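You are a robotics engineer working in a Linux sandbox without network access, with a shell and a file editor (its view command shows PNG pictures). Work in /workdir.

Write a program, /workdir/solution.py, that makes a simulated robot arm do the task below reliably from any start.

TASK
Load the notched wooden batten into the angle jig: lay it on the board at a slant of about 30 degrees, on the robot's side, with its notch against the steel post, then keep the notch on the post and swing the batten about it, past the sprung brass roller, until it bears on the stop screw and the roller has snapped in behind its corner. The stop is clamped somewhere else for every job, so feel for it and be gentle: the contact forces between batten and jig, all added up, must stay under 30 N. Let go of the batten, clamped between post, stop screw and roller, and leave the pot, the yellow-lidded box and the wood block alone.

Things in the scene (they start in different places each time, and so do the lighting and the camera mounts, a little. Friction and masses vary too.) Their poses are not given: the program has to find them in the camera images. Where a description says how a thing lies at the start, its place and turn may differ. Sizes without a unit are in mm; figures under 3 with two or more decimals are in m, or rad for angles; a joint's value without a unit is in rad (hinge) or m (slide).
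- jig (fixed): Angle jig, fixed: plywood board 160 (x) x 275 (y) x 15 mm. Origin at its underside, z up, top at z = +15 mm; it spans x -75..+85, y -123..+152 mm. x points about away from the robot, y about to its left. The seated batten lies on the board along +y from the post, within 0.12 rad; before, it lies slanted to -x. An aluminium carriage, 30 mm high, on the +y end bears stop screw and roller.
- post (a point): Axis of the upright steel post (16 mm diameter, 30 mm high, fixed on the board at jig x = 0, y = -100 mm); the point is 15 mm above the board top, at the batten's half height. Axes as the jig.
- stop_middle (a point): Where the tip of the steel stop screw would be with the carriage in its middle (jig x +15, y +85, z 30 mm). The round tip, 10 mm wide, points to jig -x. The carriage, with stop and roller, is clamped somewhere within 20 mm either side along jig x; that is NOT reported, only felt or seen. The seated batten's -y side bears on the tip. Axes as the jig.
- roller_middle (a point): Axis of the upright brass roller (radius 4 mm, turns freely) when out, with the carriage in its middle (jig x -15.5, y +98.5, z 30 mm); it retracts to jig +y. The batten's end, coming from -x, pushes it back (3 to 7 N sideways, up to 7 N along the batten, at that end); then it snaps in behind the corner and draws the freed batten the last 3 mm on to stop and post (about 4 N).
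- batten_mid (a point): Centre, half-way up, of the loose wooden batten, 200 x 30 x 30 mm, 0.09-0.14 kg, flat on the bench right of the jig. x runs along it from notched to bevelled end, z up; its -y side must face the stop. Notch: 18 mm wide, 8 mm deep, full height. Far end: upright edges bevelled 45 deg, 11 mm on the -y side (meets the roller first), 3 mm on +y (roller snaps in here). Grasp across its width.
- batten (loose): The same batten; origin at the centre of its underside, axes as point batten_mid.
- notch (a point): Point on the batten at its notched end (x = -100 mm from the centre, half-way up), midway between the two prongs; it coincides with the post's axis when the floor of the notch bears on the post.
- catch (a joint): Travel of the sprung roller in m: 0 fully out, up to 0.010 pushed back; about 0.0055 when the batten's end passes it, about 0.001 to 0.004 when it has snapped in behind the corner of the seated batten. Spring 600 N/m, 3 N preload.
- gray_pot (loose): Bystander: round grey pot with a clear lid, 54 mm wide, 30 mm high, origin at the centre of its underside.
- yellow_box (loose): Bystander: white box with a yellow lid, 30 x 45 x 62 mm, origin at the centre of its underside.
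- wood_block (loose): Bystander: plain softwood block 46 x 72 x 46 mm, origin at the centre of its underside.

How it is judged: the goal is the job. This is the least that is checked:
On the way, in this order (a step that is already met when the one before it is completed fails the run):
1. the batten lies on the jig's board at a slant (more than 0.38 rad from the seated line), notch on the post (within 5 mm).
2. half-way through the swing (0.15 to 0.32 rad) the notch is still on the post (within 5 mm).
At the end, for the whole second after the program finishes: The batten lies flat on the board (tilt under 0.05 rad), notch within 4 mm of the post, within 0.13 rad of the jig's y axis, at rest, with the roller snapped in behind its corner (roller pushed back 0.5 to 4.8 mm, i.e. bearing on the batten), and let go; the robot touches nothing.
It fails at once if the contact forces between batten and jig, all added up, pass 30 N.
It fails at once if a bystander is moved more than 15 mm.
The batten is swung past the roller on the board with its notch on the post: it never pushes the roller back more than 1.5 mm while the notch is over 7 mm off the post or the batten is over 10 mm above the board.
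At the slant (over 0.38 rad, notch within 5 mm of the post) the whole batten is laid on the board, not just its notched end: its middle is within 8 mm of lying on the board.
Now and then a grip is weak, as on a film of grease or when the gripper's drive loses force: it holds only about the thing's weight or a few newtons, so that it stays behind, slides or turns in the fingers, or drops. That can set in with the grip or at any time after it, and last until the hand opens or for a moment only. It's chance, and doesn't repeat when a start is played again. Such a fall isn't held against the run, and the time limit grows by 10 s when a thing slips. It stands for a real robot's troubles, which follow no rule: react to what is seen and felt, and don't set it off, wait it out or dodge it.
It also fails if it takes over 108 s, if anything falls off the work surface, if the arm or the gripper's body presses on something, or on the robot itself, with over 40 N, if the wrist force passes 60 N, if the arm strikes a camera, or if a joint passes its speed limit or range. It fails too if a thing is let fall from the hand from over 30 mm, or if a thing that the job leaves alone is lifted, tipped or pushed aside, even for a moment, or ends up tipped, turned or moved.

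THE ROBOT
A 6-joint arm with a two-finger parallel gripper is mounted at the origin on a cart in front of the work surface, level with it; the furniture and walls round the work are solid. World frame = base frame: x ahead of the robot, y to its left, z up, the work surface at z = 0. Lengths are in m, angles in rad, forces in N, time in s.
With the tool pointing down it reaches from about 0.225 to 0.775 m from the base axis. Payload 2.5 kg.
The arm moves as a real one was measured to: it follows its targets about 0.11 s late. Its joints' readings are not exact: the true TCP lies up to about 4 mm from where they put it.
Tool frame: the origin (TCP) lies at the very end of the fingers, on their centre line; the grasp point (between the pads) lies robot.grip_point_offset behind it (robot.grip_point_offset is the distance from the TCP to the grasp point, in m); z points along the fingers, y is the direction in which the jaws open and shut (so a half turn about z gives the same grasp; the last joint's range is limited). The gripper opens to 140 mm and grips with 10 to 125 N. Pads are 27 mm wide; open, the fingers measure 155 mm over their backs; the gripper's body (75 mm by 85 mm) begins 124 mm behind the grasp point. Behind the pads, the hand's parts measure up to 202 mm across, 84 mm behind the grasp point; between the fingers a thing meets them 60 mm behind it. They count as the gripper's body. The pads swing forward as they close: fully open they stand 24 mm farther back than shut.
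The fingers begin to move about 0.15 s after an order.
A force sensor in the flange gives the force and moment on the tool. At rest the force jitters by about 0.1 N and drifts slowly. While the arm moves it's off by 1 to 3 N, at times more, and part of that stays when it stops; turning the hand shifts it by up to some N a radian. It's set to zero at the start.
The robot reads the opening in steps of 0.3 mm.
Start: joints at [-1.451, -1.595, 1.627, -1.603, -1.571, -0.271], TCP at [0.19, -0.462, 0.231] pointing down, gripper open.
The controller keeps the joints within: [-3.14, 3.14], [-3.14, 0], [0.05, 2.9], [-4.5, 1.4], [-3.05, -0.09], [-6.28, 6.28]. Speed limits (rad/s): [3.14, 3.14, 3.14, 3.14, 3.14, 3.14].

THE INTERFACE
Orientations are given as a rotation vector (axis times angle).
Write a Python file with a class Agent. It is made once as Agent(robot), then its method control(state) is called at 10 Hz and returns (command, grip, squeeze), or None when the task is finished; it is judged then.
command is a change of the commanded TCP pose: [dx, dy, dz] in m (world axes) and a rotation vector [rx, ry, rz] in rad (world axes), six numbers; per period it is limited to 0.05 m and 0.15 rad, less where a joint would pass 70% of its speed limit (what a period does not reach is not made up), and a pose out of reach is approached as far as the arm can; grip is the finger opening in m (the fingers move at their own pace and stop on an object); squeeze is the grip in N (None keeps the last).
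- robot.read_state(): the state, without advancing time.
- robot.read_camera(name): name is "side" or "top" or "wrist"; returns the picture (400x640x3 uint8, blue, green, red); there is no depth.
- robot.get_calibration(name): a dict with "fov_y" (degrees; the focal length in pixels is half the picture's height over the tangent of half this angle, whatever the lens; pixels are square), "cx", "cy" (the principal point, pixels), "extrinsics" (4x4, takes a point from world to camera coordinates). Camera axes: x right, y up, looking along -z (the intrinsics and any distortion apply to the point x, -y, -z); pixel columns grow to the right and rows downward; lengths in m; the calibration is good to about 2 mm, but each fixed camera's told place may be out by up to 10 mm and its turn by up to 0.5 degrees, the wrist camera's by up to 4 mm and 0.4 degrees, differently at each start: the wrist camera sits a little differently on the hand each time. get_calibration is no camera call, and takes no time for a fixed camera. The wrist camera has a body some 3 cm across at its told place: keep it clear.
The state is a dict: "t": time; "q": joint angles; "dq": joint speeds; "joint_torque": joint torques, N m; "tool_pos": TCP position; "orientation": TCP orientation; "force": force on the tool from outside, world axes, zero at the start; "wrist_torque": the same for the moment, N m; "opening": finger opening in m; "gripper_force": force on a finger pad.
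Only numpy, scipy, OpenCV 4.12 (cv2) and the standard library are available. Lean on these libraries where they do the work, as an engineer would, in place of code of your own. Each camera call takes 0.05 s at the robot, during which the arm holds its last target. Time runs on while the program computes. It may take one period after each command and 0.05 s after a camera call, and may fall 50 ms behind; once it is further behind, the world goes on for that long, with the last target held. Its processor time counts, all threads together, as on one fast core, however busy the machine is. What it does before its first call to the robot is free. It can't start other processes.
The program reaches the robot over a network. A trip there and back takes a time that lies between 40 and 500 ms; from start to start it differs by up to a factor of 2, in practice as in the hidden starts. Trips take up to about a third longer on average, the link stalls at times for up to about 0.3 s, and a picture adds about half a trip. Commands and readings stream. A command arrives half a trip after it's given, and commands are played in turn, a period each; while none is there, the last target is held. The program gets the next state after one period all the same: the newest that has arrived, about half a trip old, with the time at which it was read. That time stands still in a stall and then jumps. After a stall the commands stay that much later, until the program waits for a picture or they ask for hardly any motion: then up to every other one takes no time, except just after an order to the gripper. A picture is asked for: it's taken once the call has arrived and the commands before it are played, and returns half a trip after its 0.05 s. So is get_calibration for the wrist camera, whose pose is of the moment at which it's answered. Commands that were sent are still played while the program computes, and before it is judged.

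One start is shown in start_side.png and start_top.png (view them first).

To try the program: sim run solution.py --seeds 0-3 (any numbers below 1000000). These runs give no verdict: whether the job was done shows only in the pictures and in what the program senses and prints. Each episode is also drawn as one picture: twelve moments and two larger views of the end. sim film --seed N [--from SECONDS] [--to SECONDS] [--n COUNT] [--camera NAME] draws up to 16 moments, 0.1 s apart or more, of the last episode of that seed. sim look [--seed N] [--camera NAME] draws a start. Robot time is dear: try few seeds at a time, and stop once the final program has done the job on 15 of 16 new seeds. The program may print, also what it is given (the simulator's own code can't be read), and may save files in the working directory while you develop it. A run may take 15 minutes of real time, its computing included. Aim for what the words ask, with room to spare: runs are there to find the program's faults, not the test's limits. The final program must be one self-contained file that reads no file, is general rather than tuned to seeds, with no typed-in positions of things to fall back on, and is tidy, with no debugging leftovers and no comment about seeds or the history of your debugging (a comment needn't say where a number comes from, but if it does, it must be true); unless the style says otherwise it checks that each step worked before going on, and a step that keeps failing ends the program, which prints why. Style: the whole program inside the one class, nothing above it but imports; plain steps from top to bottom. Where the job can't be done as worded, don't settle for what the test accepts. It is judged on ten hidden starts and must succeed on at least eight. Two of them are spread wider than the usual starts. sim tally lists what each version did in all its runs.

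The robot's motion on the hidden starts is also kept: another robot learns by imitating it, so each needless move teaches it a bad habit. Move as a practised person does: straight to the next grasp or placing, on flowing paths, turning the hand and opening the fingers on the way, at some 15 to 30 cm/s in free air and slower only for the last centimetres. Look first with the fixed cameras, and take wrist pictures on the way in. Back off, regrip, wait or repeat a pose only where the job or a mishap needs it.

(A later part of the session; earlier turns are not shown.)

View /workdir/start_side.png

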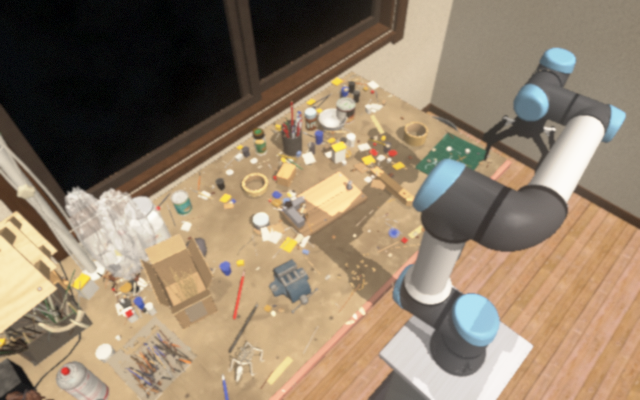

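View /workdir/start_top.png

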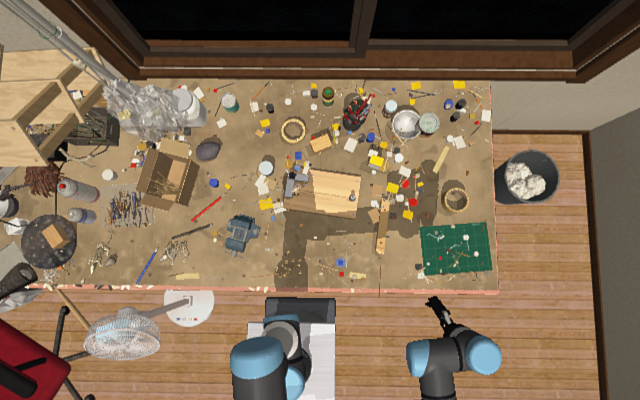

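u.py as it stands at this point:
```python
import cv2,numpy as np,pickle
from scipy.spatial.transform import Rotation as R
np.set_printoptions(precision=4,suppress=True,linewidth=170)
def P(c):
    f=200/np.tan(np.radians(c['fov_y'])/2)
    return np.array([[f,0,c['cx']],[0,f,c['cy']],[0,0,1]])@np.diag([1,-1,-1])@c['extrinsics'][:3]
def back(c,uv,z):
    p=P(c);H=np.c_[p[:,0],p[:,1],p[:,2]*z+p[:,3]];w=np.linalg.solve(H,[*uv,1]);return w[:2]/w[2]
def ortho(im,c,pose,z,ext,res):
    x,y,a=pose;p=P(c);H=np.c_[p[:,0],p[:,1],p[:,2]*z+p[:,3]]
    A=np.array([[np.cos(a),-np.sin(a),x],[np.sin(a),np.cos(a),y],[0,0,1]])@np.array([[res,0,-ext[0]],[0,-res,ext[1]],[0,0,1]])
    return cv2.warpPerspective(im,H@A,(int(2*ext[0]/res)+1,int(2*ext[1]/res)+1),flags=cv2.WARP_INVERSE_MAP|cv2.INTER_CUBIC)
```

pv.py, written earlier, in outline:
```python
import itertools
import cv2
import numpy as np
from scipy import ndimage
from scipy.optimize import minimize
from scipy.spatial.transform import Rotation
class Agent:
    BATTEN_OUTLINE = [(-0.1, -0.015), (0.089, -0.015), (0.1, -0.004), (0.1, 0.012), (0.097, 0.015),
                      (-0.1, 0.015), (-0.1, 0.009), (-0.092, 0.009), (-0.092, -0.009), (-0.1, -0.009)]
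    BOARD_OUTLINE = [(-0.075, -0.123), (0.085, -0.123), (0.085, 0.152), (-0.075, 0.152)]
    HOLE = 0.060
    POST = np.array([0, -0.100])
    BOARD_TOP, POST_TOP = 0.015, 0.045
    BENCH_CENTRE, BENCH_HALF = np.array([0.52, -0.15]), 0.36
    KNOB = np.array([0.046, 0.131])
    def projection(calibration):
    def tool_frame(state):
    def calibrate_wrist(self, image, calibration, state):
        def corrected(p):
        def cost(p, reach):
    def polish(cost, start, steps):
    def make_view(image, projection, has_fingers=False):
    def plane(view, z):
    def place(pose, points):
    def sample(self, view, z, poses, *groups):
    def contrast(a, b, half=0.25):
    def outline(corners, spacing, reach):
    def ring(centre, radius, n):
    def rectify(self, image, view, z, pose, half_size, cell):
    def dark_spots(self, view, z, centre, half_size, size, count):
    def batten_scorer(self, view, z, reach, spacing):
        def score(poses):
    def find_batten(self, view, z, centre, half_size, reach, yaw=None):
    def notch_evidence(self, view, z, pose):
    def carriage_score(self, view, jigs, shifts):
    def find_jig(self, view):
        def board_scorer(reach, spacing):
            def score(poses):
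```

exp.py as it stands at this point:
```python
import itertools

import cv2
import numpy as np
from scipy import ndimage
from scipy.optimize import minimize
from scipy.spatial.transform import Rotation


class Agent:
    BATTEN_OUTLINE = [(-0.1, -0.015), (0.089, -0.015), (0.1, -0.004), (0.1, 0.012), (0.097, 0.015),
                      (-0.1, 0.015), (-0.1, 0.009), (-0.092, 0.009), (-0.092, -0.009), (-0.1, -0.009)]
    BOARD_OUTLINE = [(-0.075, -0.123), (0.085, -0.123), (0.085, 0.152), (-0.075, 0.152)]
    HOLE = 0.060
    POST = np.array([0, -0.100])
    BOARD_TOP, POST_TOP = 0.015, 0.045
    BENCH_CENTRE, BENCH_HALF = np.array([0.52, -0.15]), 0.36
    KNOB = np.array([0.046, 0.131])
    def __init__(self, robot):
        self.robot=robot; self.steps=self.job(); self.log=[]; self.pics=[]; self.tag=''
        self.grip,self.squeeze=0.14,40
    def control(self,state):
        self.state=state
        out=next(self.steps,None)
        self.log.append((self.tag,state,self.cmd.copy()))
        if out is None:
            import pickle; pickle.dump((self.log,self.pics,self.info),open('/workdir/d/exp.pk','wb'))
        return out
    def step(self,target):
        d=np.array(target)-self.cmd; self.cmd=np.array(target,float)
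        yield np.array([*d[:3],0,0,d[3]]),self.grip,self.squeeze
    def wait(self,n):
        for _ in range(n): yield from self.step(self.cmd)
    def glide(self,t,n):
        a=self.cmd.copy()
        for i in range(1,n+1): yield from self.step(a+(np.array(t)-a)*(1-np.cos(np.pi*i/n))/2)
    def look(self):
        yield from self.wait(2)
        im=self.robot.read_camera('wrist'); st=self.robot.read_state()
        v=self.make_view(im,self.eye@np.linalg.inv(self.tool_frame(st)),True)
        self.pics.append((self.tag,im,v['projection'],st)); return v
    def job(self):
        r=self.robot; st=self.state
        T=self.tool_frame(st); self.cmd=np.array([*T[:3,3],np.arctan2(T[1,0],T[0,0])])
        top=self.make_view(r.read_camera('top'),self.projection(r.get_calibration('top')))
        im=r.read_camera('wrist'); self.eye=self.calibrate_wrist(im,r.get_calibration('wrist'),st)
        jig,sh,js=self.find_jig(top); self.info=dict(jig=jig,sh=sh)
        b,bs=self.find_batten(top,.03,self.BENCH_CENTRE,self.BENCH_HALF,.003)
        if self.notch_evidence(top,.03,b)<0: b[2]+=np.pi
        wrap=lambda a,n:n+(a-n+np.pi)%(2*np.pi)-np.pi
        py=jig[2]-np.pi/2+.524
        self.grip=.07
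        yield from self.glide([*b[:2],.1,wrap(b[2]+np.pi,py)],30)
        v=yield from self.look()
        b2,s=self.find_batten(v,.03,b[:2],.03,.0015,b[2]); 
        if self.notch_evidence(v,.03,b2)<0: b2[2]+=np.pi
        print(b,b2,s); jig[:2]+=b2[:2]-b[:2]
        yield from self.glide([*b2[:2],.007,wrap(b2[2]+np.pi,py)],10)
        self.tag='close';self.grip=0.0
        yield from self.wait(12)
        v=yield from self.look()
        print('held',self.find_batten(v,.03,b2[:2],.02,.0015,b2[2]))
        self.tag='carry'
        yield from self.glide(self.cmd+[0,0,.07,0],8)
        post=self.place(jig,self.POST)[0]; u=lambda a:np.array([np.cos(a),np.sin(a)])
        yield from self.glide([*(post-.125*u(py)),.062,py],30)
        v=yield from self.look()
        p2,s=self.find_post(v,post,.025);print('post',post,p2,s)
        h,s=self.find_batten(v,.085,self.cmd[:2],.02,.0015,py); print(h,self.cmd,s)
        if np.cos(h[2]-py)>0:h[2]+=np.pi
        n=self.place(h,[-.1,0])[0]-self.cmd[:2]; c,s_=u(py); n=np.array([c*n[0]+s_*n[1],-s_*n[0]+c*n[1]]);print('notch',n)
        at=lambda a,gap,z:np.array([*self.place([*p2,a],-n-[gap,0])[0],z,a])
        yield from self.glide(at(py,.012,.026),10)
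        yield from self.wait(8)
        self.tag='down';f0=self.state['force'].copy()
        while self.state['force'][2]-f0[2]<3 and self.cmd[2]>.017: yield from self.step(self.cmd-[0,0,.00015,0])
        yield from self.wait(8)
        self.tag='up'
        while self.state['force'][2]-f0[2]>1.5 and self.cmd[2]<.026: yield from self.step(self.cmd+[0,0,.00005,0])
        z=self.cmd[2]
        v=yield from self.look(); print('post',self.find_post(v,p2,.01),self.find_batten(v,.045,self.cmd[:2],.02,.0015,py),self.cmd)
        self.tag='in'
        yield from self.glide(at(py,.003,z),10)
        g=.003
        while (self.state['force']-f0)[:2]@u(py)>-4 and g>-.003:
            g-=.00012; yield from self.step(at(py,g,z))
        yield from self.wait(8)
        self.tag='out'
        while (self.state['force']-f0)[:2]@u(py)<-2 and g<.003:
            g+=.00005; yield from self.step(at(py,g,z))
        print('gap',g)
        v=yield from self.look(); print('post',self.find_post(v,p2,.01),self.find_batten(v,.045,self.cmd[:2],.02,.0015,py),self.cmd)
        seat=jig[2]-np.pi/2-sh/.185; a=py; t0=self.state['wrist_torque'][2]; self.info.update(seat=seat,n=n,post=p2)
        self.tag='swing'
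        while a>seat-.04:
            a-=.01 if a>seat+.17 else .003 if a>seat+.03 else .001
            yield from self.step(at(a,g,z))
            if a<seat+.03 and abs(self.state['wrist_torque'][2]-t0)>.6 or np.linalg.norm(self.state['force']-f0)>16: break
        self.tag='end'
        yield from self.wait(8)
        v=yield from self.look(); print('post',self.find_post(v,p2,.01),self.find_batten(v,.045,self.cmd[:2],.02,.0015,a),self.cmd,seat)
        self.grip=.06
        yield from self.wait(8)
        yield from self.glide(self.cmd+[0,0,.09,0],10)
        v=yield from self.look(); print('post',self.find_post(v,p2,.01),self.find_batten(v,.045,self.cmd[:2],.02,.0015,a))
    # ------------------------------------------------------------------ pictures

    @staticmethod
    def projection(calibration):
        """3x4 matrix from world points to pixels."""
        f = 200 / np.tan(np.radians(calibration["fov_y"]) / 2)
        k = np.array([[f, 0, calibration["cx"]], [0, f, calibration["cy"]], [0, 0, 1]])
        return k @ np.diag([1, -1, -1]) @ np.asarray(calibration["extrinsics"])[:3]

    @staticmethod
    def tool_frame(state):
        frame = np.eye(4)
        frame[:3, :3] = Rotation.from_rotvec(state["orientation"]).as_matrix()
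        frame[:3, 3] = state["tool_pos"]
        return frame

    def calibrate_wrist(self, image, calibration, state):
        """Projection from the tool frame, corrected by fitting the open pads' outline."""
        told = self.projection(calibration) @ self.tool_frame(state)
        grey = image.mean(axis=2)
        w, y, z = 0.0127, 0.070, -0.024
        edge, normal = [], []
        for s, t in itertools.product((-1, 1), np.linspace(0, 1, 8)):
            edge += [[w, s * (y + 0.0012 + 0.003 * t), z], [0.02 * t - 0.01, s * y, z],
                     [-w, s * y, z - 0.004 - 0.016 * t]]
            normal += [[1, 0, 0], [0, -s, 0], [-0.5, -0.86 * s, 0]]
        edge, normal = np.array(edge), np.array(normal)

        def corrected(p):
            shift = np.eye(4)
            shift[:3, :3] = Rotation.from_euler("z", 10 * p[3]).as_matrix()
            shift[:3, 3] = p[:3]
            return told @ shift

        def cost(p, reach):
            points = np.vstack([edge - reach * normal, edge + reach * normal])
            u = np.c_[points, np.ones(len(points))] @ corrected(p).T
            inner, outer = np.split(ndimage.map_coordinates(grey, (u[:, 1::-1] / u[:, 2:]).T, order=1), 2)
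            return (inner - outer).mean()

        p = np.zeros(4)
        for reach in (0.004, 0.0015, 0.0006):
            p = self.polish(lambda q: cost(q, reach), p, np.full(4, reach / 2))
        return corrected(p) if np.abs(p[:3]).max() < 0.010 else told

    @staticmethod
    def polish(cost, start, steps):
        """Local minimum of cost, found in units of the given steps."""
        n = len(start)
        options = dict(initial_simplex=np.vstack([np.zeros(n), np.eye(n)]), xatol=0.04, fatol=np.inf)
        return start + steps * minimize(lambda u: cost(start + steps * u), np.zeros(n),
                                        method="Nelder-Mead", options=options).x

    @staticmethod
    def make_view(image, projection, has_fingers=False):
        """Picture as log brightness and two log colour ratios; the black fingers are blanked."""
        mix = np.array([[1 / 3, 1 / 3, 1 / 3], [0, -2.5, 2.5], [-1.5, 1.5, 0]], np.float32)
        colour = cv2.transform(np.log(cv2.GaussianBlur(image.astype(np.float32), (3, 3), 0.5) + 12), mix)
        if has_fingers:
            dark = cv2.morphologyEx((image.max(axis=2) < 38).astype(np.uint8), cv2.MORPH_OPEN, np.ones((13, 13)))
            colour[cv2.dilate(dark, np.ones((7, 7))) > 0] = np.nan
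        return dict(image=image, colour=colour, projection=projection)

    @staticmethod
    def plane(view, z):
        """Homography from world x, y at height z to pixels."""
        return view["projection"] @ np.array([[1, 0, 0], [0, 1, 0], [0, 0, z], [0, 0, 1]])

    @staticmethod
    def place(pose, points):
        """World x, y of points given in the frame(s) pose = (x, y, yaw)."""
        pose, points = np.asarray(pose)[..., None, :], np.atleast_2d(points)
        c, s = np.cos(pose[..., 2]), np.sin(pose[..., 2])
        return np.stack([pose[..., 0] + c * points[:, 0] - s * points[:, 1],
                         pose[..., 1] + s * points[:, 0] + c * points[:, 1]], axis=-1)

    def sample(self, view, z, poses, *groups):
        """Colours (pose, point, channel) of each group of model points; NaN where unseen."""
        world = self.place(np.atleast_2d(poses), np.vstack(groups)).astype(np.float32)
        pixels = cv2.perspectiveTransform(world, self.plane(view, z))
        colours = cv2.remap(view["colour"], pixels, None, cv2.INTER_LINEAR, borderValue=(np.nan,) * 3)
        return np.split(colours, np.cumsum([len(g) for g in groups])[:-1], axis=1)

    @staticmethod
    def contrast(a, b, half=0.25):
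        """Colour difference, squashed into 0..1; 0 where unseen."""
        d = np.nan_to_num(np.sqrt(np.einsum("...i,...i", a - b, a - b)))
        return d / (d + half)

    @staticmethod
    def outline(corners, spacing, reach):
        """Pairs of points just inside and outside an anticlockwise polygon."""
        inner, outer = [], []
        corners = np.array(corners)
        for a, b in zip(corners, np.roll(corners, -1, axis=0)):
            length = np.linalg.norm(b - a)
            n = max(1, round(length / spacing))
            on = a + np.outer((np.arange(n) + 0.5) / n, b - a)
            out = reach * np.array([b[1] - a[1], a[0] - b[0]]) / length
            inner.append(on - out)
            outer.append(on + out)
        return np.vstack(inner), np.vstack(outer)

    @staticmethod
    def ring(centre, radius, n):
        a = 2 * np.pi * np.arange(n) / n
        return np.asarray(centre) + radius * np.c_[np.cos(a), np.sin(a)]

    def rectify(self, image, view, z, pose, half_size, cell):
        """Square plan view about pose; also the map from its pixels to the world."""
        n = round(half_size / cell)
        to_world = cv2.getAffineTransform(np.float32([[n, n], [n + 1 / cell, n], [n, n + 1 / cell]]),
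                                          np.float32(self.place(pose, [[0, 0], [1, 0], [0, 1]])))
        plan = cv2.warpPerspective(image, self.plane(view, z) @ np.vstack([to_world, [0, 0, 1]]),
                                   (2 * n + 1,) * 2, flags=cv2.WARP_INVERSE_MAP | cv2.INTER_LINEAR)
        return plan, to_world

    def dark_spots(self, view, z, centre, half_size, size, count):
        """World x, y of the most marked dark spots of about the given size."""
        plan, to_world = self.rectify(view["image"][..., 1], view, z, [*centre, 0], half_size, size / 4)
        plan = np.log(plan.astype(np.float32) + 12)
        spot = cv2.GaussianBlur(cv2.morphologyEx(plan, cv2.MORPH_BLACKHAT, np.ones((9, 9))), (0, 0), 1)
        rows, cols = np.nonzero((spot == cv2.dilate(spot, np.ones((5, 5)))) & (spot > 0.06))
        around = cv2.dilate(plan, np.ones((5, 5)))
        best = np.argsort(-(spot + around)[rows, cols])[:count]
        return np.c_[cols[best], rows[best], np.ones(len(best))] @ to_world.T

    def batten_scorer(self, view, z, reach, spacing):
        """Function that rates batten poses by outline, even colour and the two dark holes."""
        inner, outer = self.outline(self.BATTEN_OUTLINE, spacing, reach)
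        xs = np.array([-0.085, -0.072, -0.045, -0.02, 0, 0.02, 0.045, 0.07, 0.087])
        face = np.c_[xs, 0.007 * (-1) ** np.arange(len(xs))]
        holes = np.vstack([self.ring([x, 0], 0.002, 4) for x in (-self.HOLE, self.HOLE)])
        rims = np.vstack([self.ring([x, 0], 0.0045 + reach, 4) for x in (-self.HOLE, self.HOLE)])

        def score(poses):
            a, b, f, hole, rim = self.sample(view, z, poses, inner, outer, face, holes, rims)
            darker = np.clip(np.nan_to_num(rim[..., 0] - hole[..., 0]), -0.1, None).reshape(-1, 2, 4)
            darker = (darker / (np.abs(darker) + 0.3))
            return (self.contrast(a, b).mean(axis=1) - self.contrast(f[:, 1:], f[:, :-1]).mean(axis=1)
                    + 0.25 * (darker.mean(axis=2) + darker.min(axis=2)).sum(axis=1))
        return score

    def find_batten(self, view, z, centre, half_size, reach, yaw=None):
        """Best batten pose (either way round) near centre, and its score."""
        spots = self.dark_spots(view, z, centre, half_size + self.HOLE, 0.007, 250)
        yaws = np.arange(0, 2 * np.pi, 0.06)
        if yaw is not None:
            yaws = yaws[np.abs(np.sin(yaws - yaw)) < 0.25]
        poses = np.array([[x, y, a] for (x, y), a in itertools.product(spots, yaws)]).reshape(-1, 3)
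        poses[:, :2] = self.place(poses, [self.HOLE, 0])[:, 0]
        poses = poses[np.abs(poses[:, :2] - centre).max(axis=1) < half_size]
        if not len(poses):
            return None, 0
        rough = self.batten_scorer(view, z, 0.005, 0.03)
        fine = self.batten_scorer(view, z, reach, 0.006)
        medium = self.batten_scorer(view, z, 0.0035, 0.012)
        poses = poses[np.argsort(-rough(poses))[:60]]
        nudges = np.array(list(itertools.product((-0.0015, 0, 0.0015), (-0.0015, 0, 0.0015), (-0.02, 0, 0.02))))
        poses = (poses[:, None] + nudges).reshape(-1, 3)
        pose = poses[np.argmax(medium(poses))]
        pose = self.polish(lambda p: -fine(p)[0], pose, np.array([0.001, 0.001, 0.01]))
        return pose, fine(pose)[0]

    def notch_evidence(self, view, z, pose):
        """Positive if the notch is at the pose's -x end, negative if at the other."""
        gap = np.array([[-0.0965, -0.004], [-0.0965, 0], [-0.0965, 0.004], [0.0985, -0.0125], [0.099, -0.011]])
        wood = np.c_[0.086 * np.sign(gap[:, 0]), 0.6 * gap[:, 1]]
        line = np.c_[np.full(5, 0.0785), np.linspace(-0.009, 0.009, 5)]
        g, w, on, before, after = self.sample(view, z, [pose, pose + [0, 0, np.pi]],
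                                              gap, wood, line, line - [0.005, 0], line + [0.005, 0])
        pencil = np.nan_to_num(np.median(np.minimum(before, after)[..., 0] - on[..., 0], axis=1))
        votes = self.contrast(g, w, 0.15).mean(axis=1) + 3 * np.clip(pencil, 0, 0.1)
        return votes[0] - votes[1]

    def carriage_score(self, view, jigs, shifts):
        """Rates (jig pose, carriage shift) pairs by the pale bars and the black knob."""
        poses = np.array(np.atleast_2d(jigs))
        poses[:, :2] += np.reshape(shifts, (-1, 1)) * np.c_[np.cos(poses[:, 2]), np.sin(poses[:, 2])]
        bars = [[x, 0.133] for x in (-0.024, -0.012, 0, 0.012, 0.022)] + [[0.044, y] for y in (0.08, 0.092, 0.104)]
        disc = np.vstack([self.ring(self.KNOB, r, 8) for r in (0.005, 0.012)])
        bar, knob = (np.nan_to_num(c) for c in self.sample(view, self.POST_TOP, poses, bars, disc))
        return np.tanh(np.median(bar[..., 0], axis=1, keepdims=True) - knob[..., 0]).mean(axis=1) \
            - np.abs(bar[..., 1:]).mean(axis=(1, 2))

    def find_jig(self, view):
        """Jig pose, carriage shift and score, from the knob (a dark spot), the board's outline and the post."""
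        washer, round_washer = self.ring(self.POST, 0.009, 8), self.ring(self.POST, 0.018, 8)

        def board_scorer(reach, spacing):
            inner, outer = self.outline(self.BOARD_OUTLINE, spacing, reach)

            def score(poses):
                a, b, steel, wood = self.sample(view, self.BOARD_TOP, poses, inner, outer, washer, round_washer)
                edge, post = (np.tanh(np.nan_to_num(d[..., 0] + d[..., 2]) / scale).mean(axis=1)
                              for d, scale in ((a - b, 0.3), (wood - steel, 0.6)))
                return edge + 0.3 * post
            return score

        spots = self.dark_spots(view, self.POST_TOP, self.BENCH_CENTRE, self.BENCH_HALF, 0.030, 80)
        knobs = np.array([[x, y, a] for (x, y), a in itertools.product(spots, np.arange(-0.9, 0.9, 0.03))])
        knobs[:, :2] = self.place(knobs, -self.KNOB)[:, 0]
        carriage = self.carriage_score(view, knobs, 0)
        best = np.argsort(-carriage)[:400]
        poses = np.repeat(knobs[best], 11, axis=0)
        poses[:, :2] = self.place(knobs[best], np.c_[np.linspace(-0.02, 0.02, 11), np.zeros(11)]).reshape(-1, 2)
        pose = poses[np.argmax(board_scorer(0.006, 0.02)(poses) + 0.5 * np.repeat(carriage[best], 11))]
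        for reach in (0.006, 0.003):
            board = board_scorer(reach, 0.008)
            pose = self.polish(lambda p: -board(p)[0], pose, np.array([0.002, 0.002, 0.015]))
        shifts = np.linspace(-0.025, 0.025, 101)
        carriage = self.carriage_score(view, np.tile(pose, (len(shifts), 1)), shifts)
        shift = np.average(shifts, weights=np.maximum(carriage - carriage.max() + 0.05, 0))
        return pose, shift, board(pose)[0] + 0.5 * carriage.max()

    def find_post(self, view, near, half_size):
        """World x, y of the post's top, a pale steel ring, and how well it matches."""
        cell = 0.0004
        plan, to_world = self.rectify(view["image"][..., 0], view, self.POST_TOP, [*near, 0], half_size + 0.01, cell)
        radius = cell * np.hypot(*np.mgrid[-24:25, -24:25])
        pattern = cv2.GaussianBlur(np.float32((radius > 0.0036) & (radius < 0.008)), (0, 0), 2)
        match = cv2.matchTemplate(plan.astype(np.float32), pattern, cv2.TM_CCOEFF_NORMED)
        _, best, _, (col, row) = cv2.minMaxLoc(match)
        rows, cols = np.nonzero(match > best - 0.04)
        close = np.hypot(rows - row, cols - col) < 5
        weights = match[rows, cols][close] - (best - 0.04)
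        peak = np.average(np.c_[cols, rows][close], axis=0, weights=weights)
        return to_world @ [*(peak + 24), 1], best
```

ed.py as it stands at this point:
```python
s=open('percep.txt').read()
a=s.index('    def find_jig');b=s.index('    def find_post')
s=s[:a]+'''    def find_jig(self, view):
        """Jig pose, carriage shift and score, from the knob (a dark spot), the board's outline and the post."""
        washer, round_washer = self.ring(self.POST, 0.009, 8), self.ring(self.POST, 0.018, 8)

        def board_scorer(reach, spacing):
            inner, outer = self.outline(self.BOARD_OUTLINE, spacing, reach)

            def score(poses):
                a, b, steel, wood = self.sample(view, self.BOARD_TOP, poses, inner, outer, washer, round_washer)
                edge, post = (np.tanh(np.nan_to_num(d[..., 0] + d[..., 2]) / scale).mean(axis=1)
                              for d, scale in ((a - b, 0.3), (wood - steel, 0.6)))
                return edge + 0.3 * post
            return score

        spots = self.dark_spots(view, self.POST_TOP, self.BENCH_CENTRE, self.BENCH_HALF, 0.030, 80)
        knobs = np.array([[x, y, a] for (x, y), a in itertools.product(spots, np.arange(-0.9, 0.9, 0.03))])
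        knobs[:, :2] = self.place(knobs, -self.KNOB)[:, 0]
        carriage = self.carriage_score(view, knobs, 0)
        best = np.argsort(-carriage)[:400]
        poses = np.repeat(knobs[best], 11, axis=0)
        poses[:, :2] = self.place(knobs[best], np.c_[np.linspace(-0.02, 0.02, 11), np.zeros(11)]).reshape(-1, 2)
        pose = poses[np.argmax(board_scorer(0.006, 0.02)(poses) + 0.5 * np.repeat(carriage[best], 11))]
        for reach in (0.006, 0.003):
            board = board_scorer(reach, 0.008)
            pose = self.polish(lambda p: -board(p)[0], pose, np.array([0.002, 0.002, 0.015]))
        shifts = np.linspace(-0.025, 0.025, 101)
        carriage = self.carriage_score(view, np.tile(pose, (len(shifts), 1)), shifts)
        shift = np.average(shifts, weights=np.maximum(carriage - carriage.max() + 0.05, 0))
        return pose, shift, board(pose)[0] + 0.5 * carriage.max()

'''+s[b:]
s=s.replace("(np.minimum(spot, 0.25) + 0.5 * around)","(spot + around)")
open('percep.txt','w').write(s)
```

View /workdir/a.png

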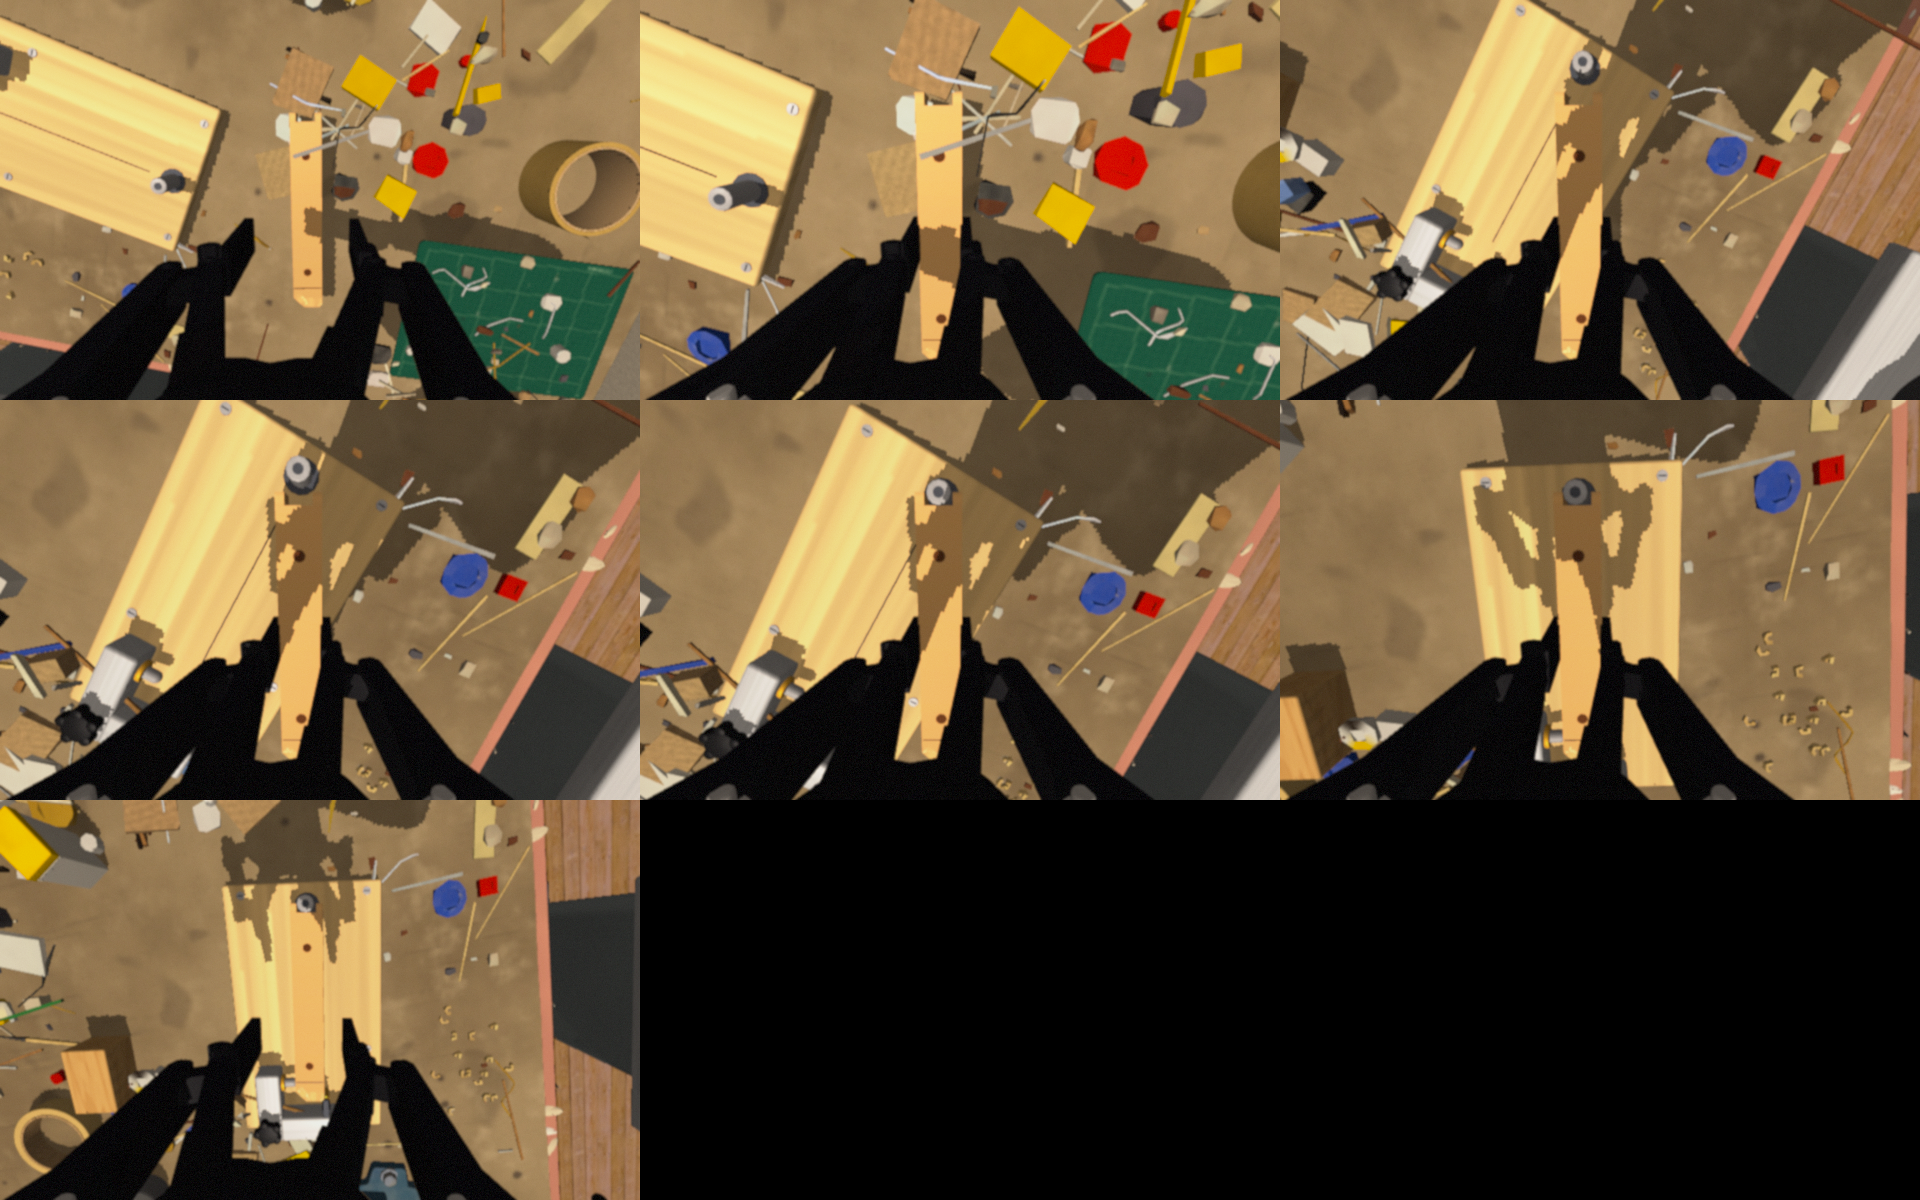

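```bash
cd /workdir; cp d/exp.pk d/exp2.pk; cat > t4.py <<'E'
from u import *
from pv import Agent
A=Agent();log,pics,info=pickle.load(open('d/exp2.pk','rb'));o=[]
for i,z,a in [(0,.03,3.38),(1,.03,3.38),(2,.085,1.94),(3,.046,1.94),(4,.046,1.94),(6,.045,1.39)]:
    tag,im,Pm,st=pics[i];v=A.make_view(im,Pm,True)
    p=A.polish(lambda p:-A.batten_scorer(v,p[3],.0015,.006)(p[:3])[0],np.array([*st['tool_pos'][:2],a,z]),np.array([.001,.001,.01,.002]))
    print(i,p,z,st['tool_pos'],A.batten_scorer(v,p[3],.0015,.006)(p[:3]))
    pl,_=A.rectify(im,v,p[3],p[:3],.13,.0002);pl=pl[550:750].copy()
    for x in (-.108,-.1,-.092,-.06,.06,.1): pl[::4,int(650+x/.0002)]=(255,0,0)
    for y in (25,55,100,145,175): pl[y,::6]=(255,0,0)
    o.append(pl)
cv2.imwrite('a.png',np.vstack(o))
E
python3 t4.py
python3 - <<'E'
s=open('exp.txt').read()
a=s.index("        self.tag='carry'")
s=s[:a].replace("0.14,40","0.14,10")+'''        yield from self.glide(self.cmd+[0,0,.012,0],6)
        self.grip=.05
        yield from self.wait(0)
        self.grip=0
        self.tag='down'
        for i in range(20): yield from self.step(self.cmd-[0,0,.0008,0])
        yield from self.wait(8)
'''
open('exp3.py','w').write(open('head.txt').read()+s+open('percep.txt').read())
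E
sim run exp3.py --seeds 0-2 | grep -v '^ *\[' ;  python3 - <<'E'
import pickle
log,_,_=pickle.load(open('/workdir/d/exp.pk','rb'))
for t,s,c in log[-30:]: print(t,round(c[2],4),s['tool_pos'][2].round(4),s['force'].round(1),s['opening'],s['gripper_force'])
E
```

View /workdir/a.png

```text
0 [ 0.5197 -0.3375  3.3694  0.0256] 0.03 [ 0.5159 -0.3372  0.1   ] [0.3657]
1 [ 0.5063 -0.3398  3.3736  0.0262] 0.03 [ 0.508  -0.3397  0.0072] [0.7391]
2 [ 0.4652 -0.081   1.9361  0.0815] 0.085 [ 0.4652 -0.0813  0.0619] [0.7495]
3 [ 0.4684 -0.0924  1.9398  0.0433] 0.046 [ 0.469  -0.0924  0.0231] [0.6663]
4 [ 0.4739 -0.1049  1.9348  0.0419] 0.046 [ 0.474  -0.1053  0.023 ] [0.7663]
6 [ 0.5271 -0.0996  1.3898  0.0412] 0.045 [ 0.5286 -0.101   0.1131] [1.1407]
seed 0: stopped at 5.39 s: the force at the wrist passed 60 N (5.39 s, 0.17 s of it while the program computed)
  peaks (forces smoothed over 0.04 s; joint_speed as a share of its limit): {'wrist_N': 61.95, 'joint_speed': 0.48}
  printed:
seed 1: ran (12.36 s, 0.17 s of it while the program computed)
  peaks (forces smoothed over 0.04 s; joint_speed as a share of its limit): {'wrist_N': 32.8, 'joint_speed': 0.36}
  printed:
    held (array([ 0.52357783, -0.28642039,  0.52843621]), np.float32(0.69570637))
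seed 2: ran (12.23 s, 0.17 s of it while the program computed)
  peaks (forces smoothed over 0.04 s; joint_speed as a share of its limit): {'wrist_N': 33.89, 'joint_speed': 0.12}
  printed:
    held (array([ 0.50705471, -0.34096051,  3.38344131]), np.float32(0.6654904))
seed 0 drawn, picture: /workdir/pics/film_29_0.png
seed 1 drawn, picture: /workdir/pics/film_29_1.png
seed 2 drawn, picture: /workdir/pics/film_29_2.png
3 run
close 0.019 0.009 [-4.5  0.6 -0.9] 0.029493 11.463409960269928
down 0.0182 0.0115 [-4.4  0.7 -0.7] 0.029493 11.46244615316391
down 0.0174 0.0134 [-4.8  1.2 -0.6] 0.029493 11.46263211965561
down 0.0166 0.0167 [-4.1  1.5 -1.2] 0.029493 11.46488606929779
down 0.0158 0.0182 [-5.   0.9 -0.5] 0.029493 11.46460622549057
down 0.015 0.0185 [-4.5  0.5 -0.9] 0.029493 11.46377295255661
down 0.0142 0.0178 [-4.2  0.8 -0.8] 0.029493 11.463357210159302
down 0.0134 0.0169 [-4.7  1.  -0.8] 0.029493 11.463842242956161
down 0.0126 0.0162 [-4.9  0.7 -0.8] 0.029493 11.463446170091629
down 0.0118 0.0154 [-4.9  0.9 -1. ] 0.029493 11.463845819234848
down 0.011 0.0146 [-4.9  0.8 -0.3] 0.029493 11.462762653827667
down 0.0102 0.0137 [-5.   0.8 -1. ] 0.029493 11.463674157857895
down 0.0094 0.0131 [-4.4  0.5 -0.8] 0.029493 11.463575810194016
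down 0.0086 0.0121 [-4.7  0.4 -0.2] 0.029493 11.463437676429749
down 0.0078 0.0113 [-4.6  1.1 -0.7] 0.029493 11.464081853628159
down 0.007 0.0105 [-4.7  1.1 -0.6] 0.029493 11.463988423347473
down 0.0062 0.0097 [-4.6  0.6 -0.7] 0.029493 11.463577151298523
down 0.0054 0.0089 [-4.6  1.  -0.3] 0.029493 11.463511437177658
down 0.0046 0.0082 [-4.2  0.9 -0.1] 0.029493 11.463202089071274
down 0.0038 0.0074 [-5.1  0.6  0.2] 0.029493 11.462522596120834
down 0.003 0.007 [-7.5  2.2 11.4] 0.029493 12.564695477485657
down 0.003 0.0069 [-9.1  3.4 20.2] 0.029493 13.408800959587097
down 0.003 0.0067 [-10.6   4.5  27.6] 0.029493 14.24385890364647
down 0.003 0.0066 [-10.4   4.   28.5] 0.029493 14.288461804389954
down 0.003 0.0057 [-10.    5.1  30.3] 0.029493 14.8955699801445
down 0.003 0.0053 [-10.6   5.7  32.7] 0.029493 15.165664404630661
down 0.003 0.0053 [-10.4   5.6  32.3] 0.029493 15.129894465208054
down 0.003 0.0053 [-10.5   5.3  32.2] 0.029493 15.129390209913254
down 0.003 0.0054 [-10.5   5.6  32. ] 0.029493 15.12910857796669
down 0.003 0.0054 [-10.8   5.4  32.2] 0.029493 15.128758996725082
```

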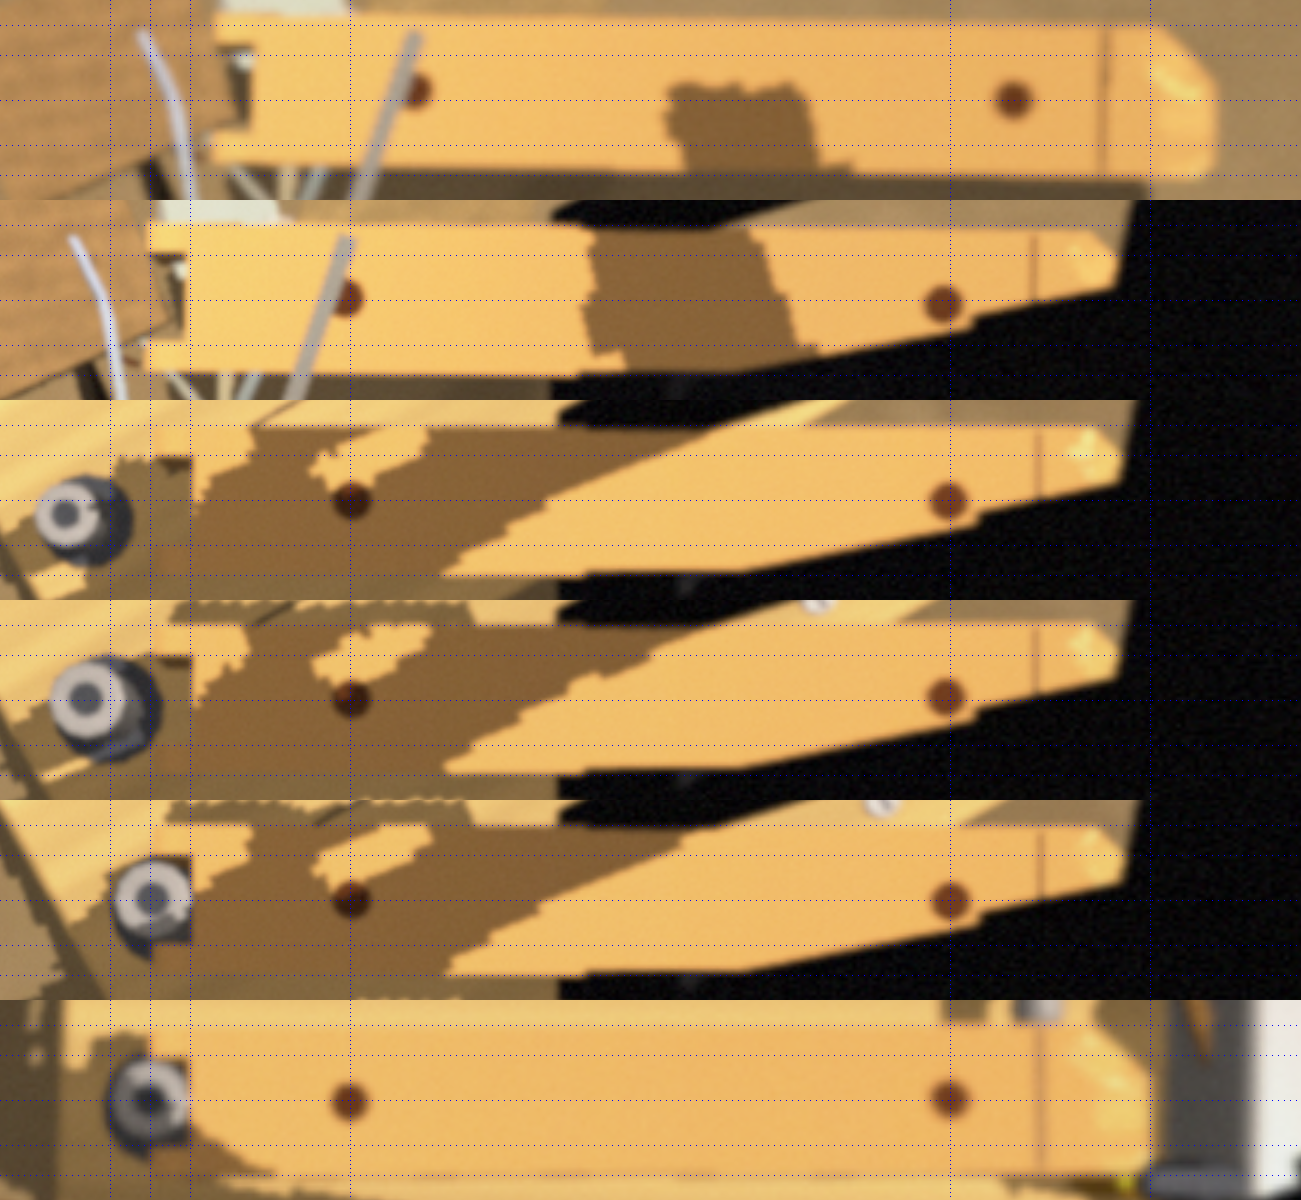

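```bash
cd /workdir; sim film --seed 0 --from 3.6 --to 5.4 --n 6 --camera wrist
```

```text
picture: /workdir/pics/part_0_0.png
```

View /workdir/pics/part_0_0.png

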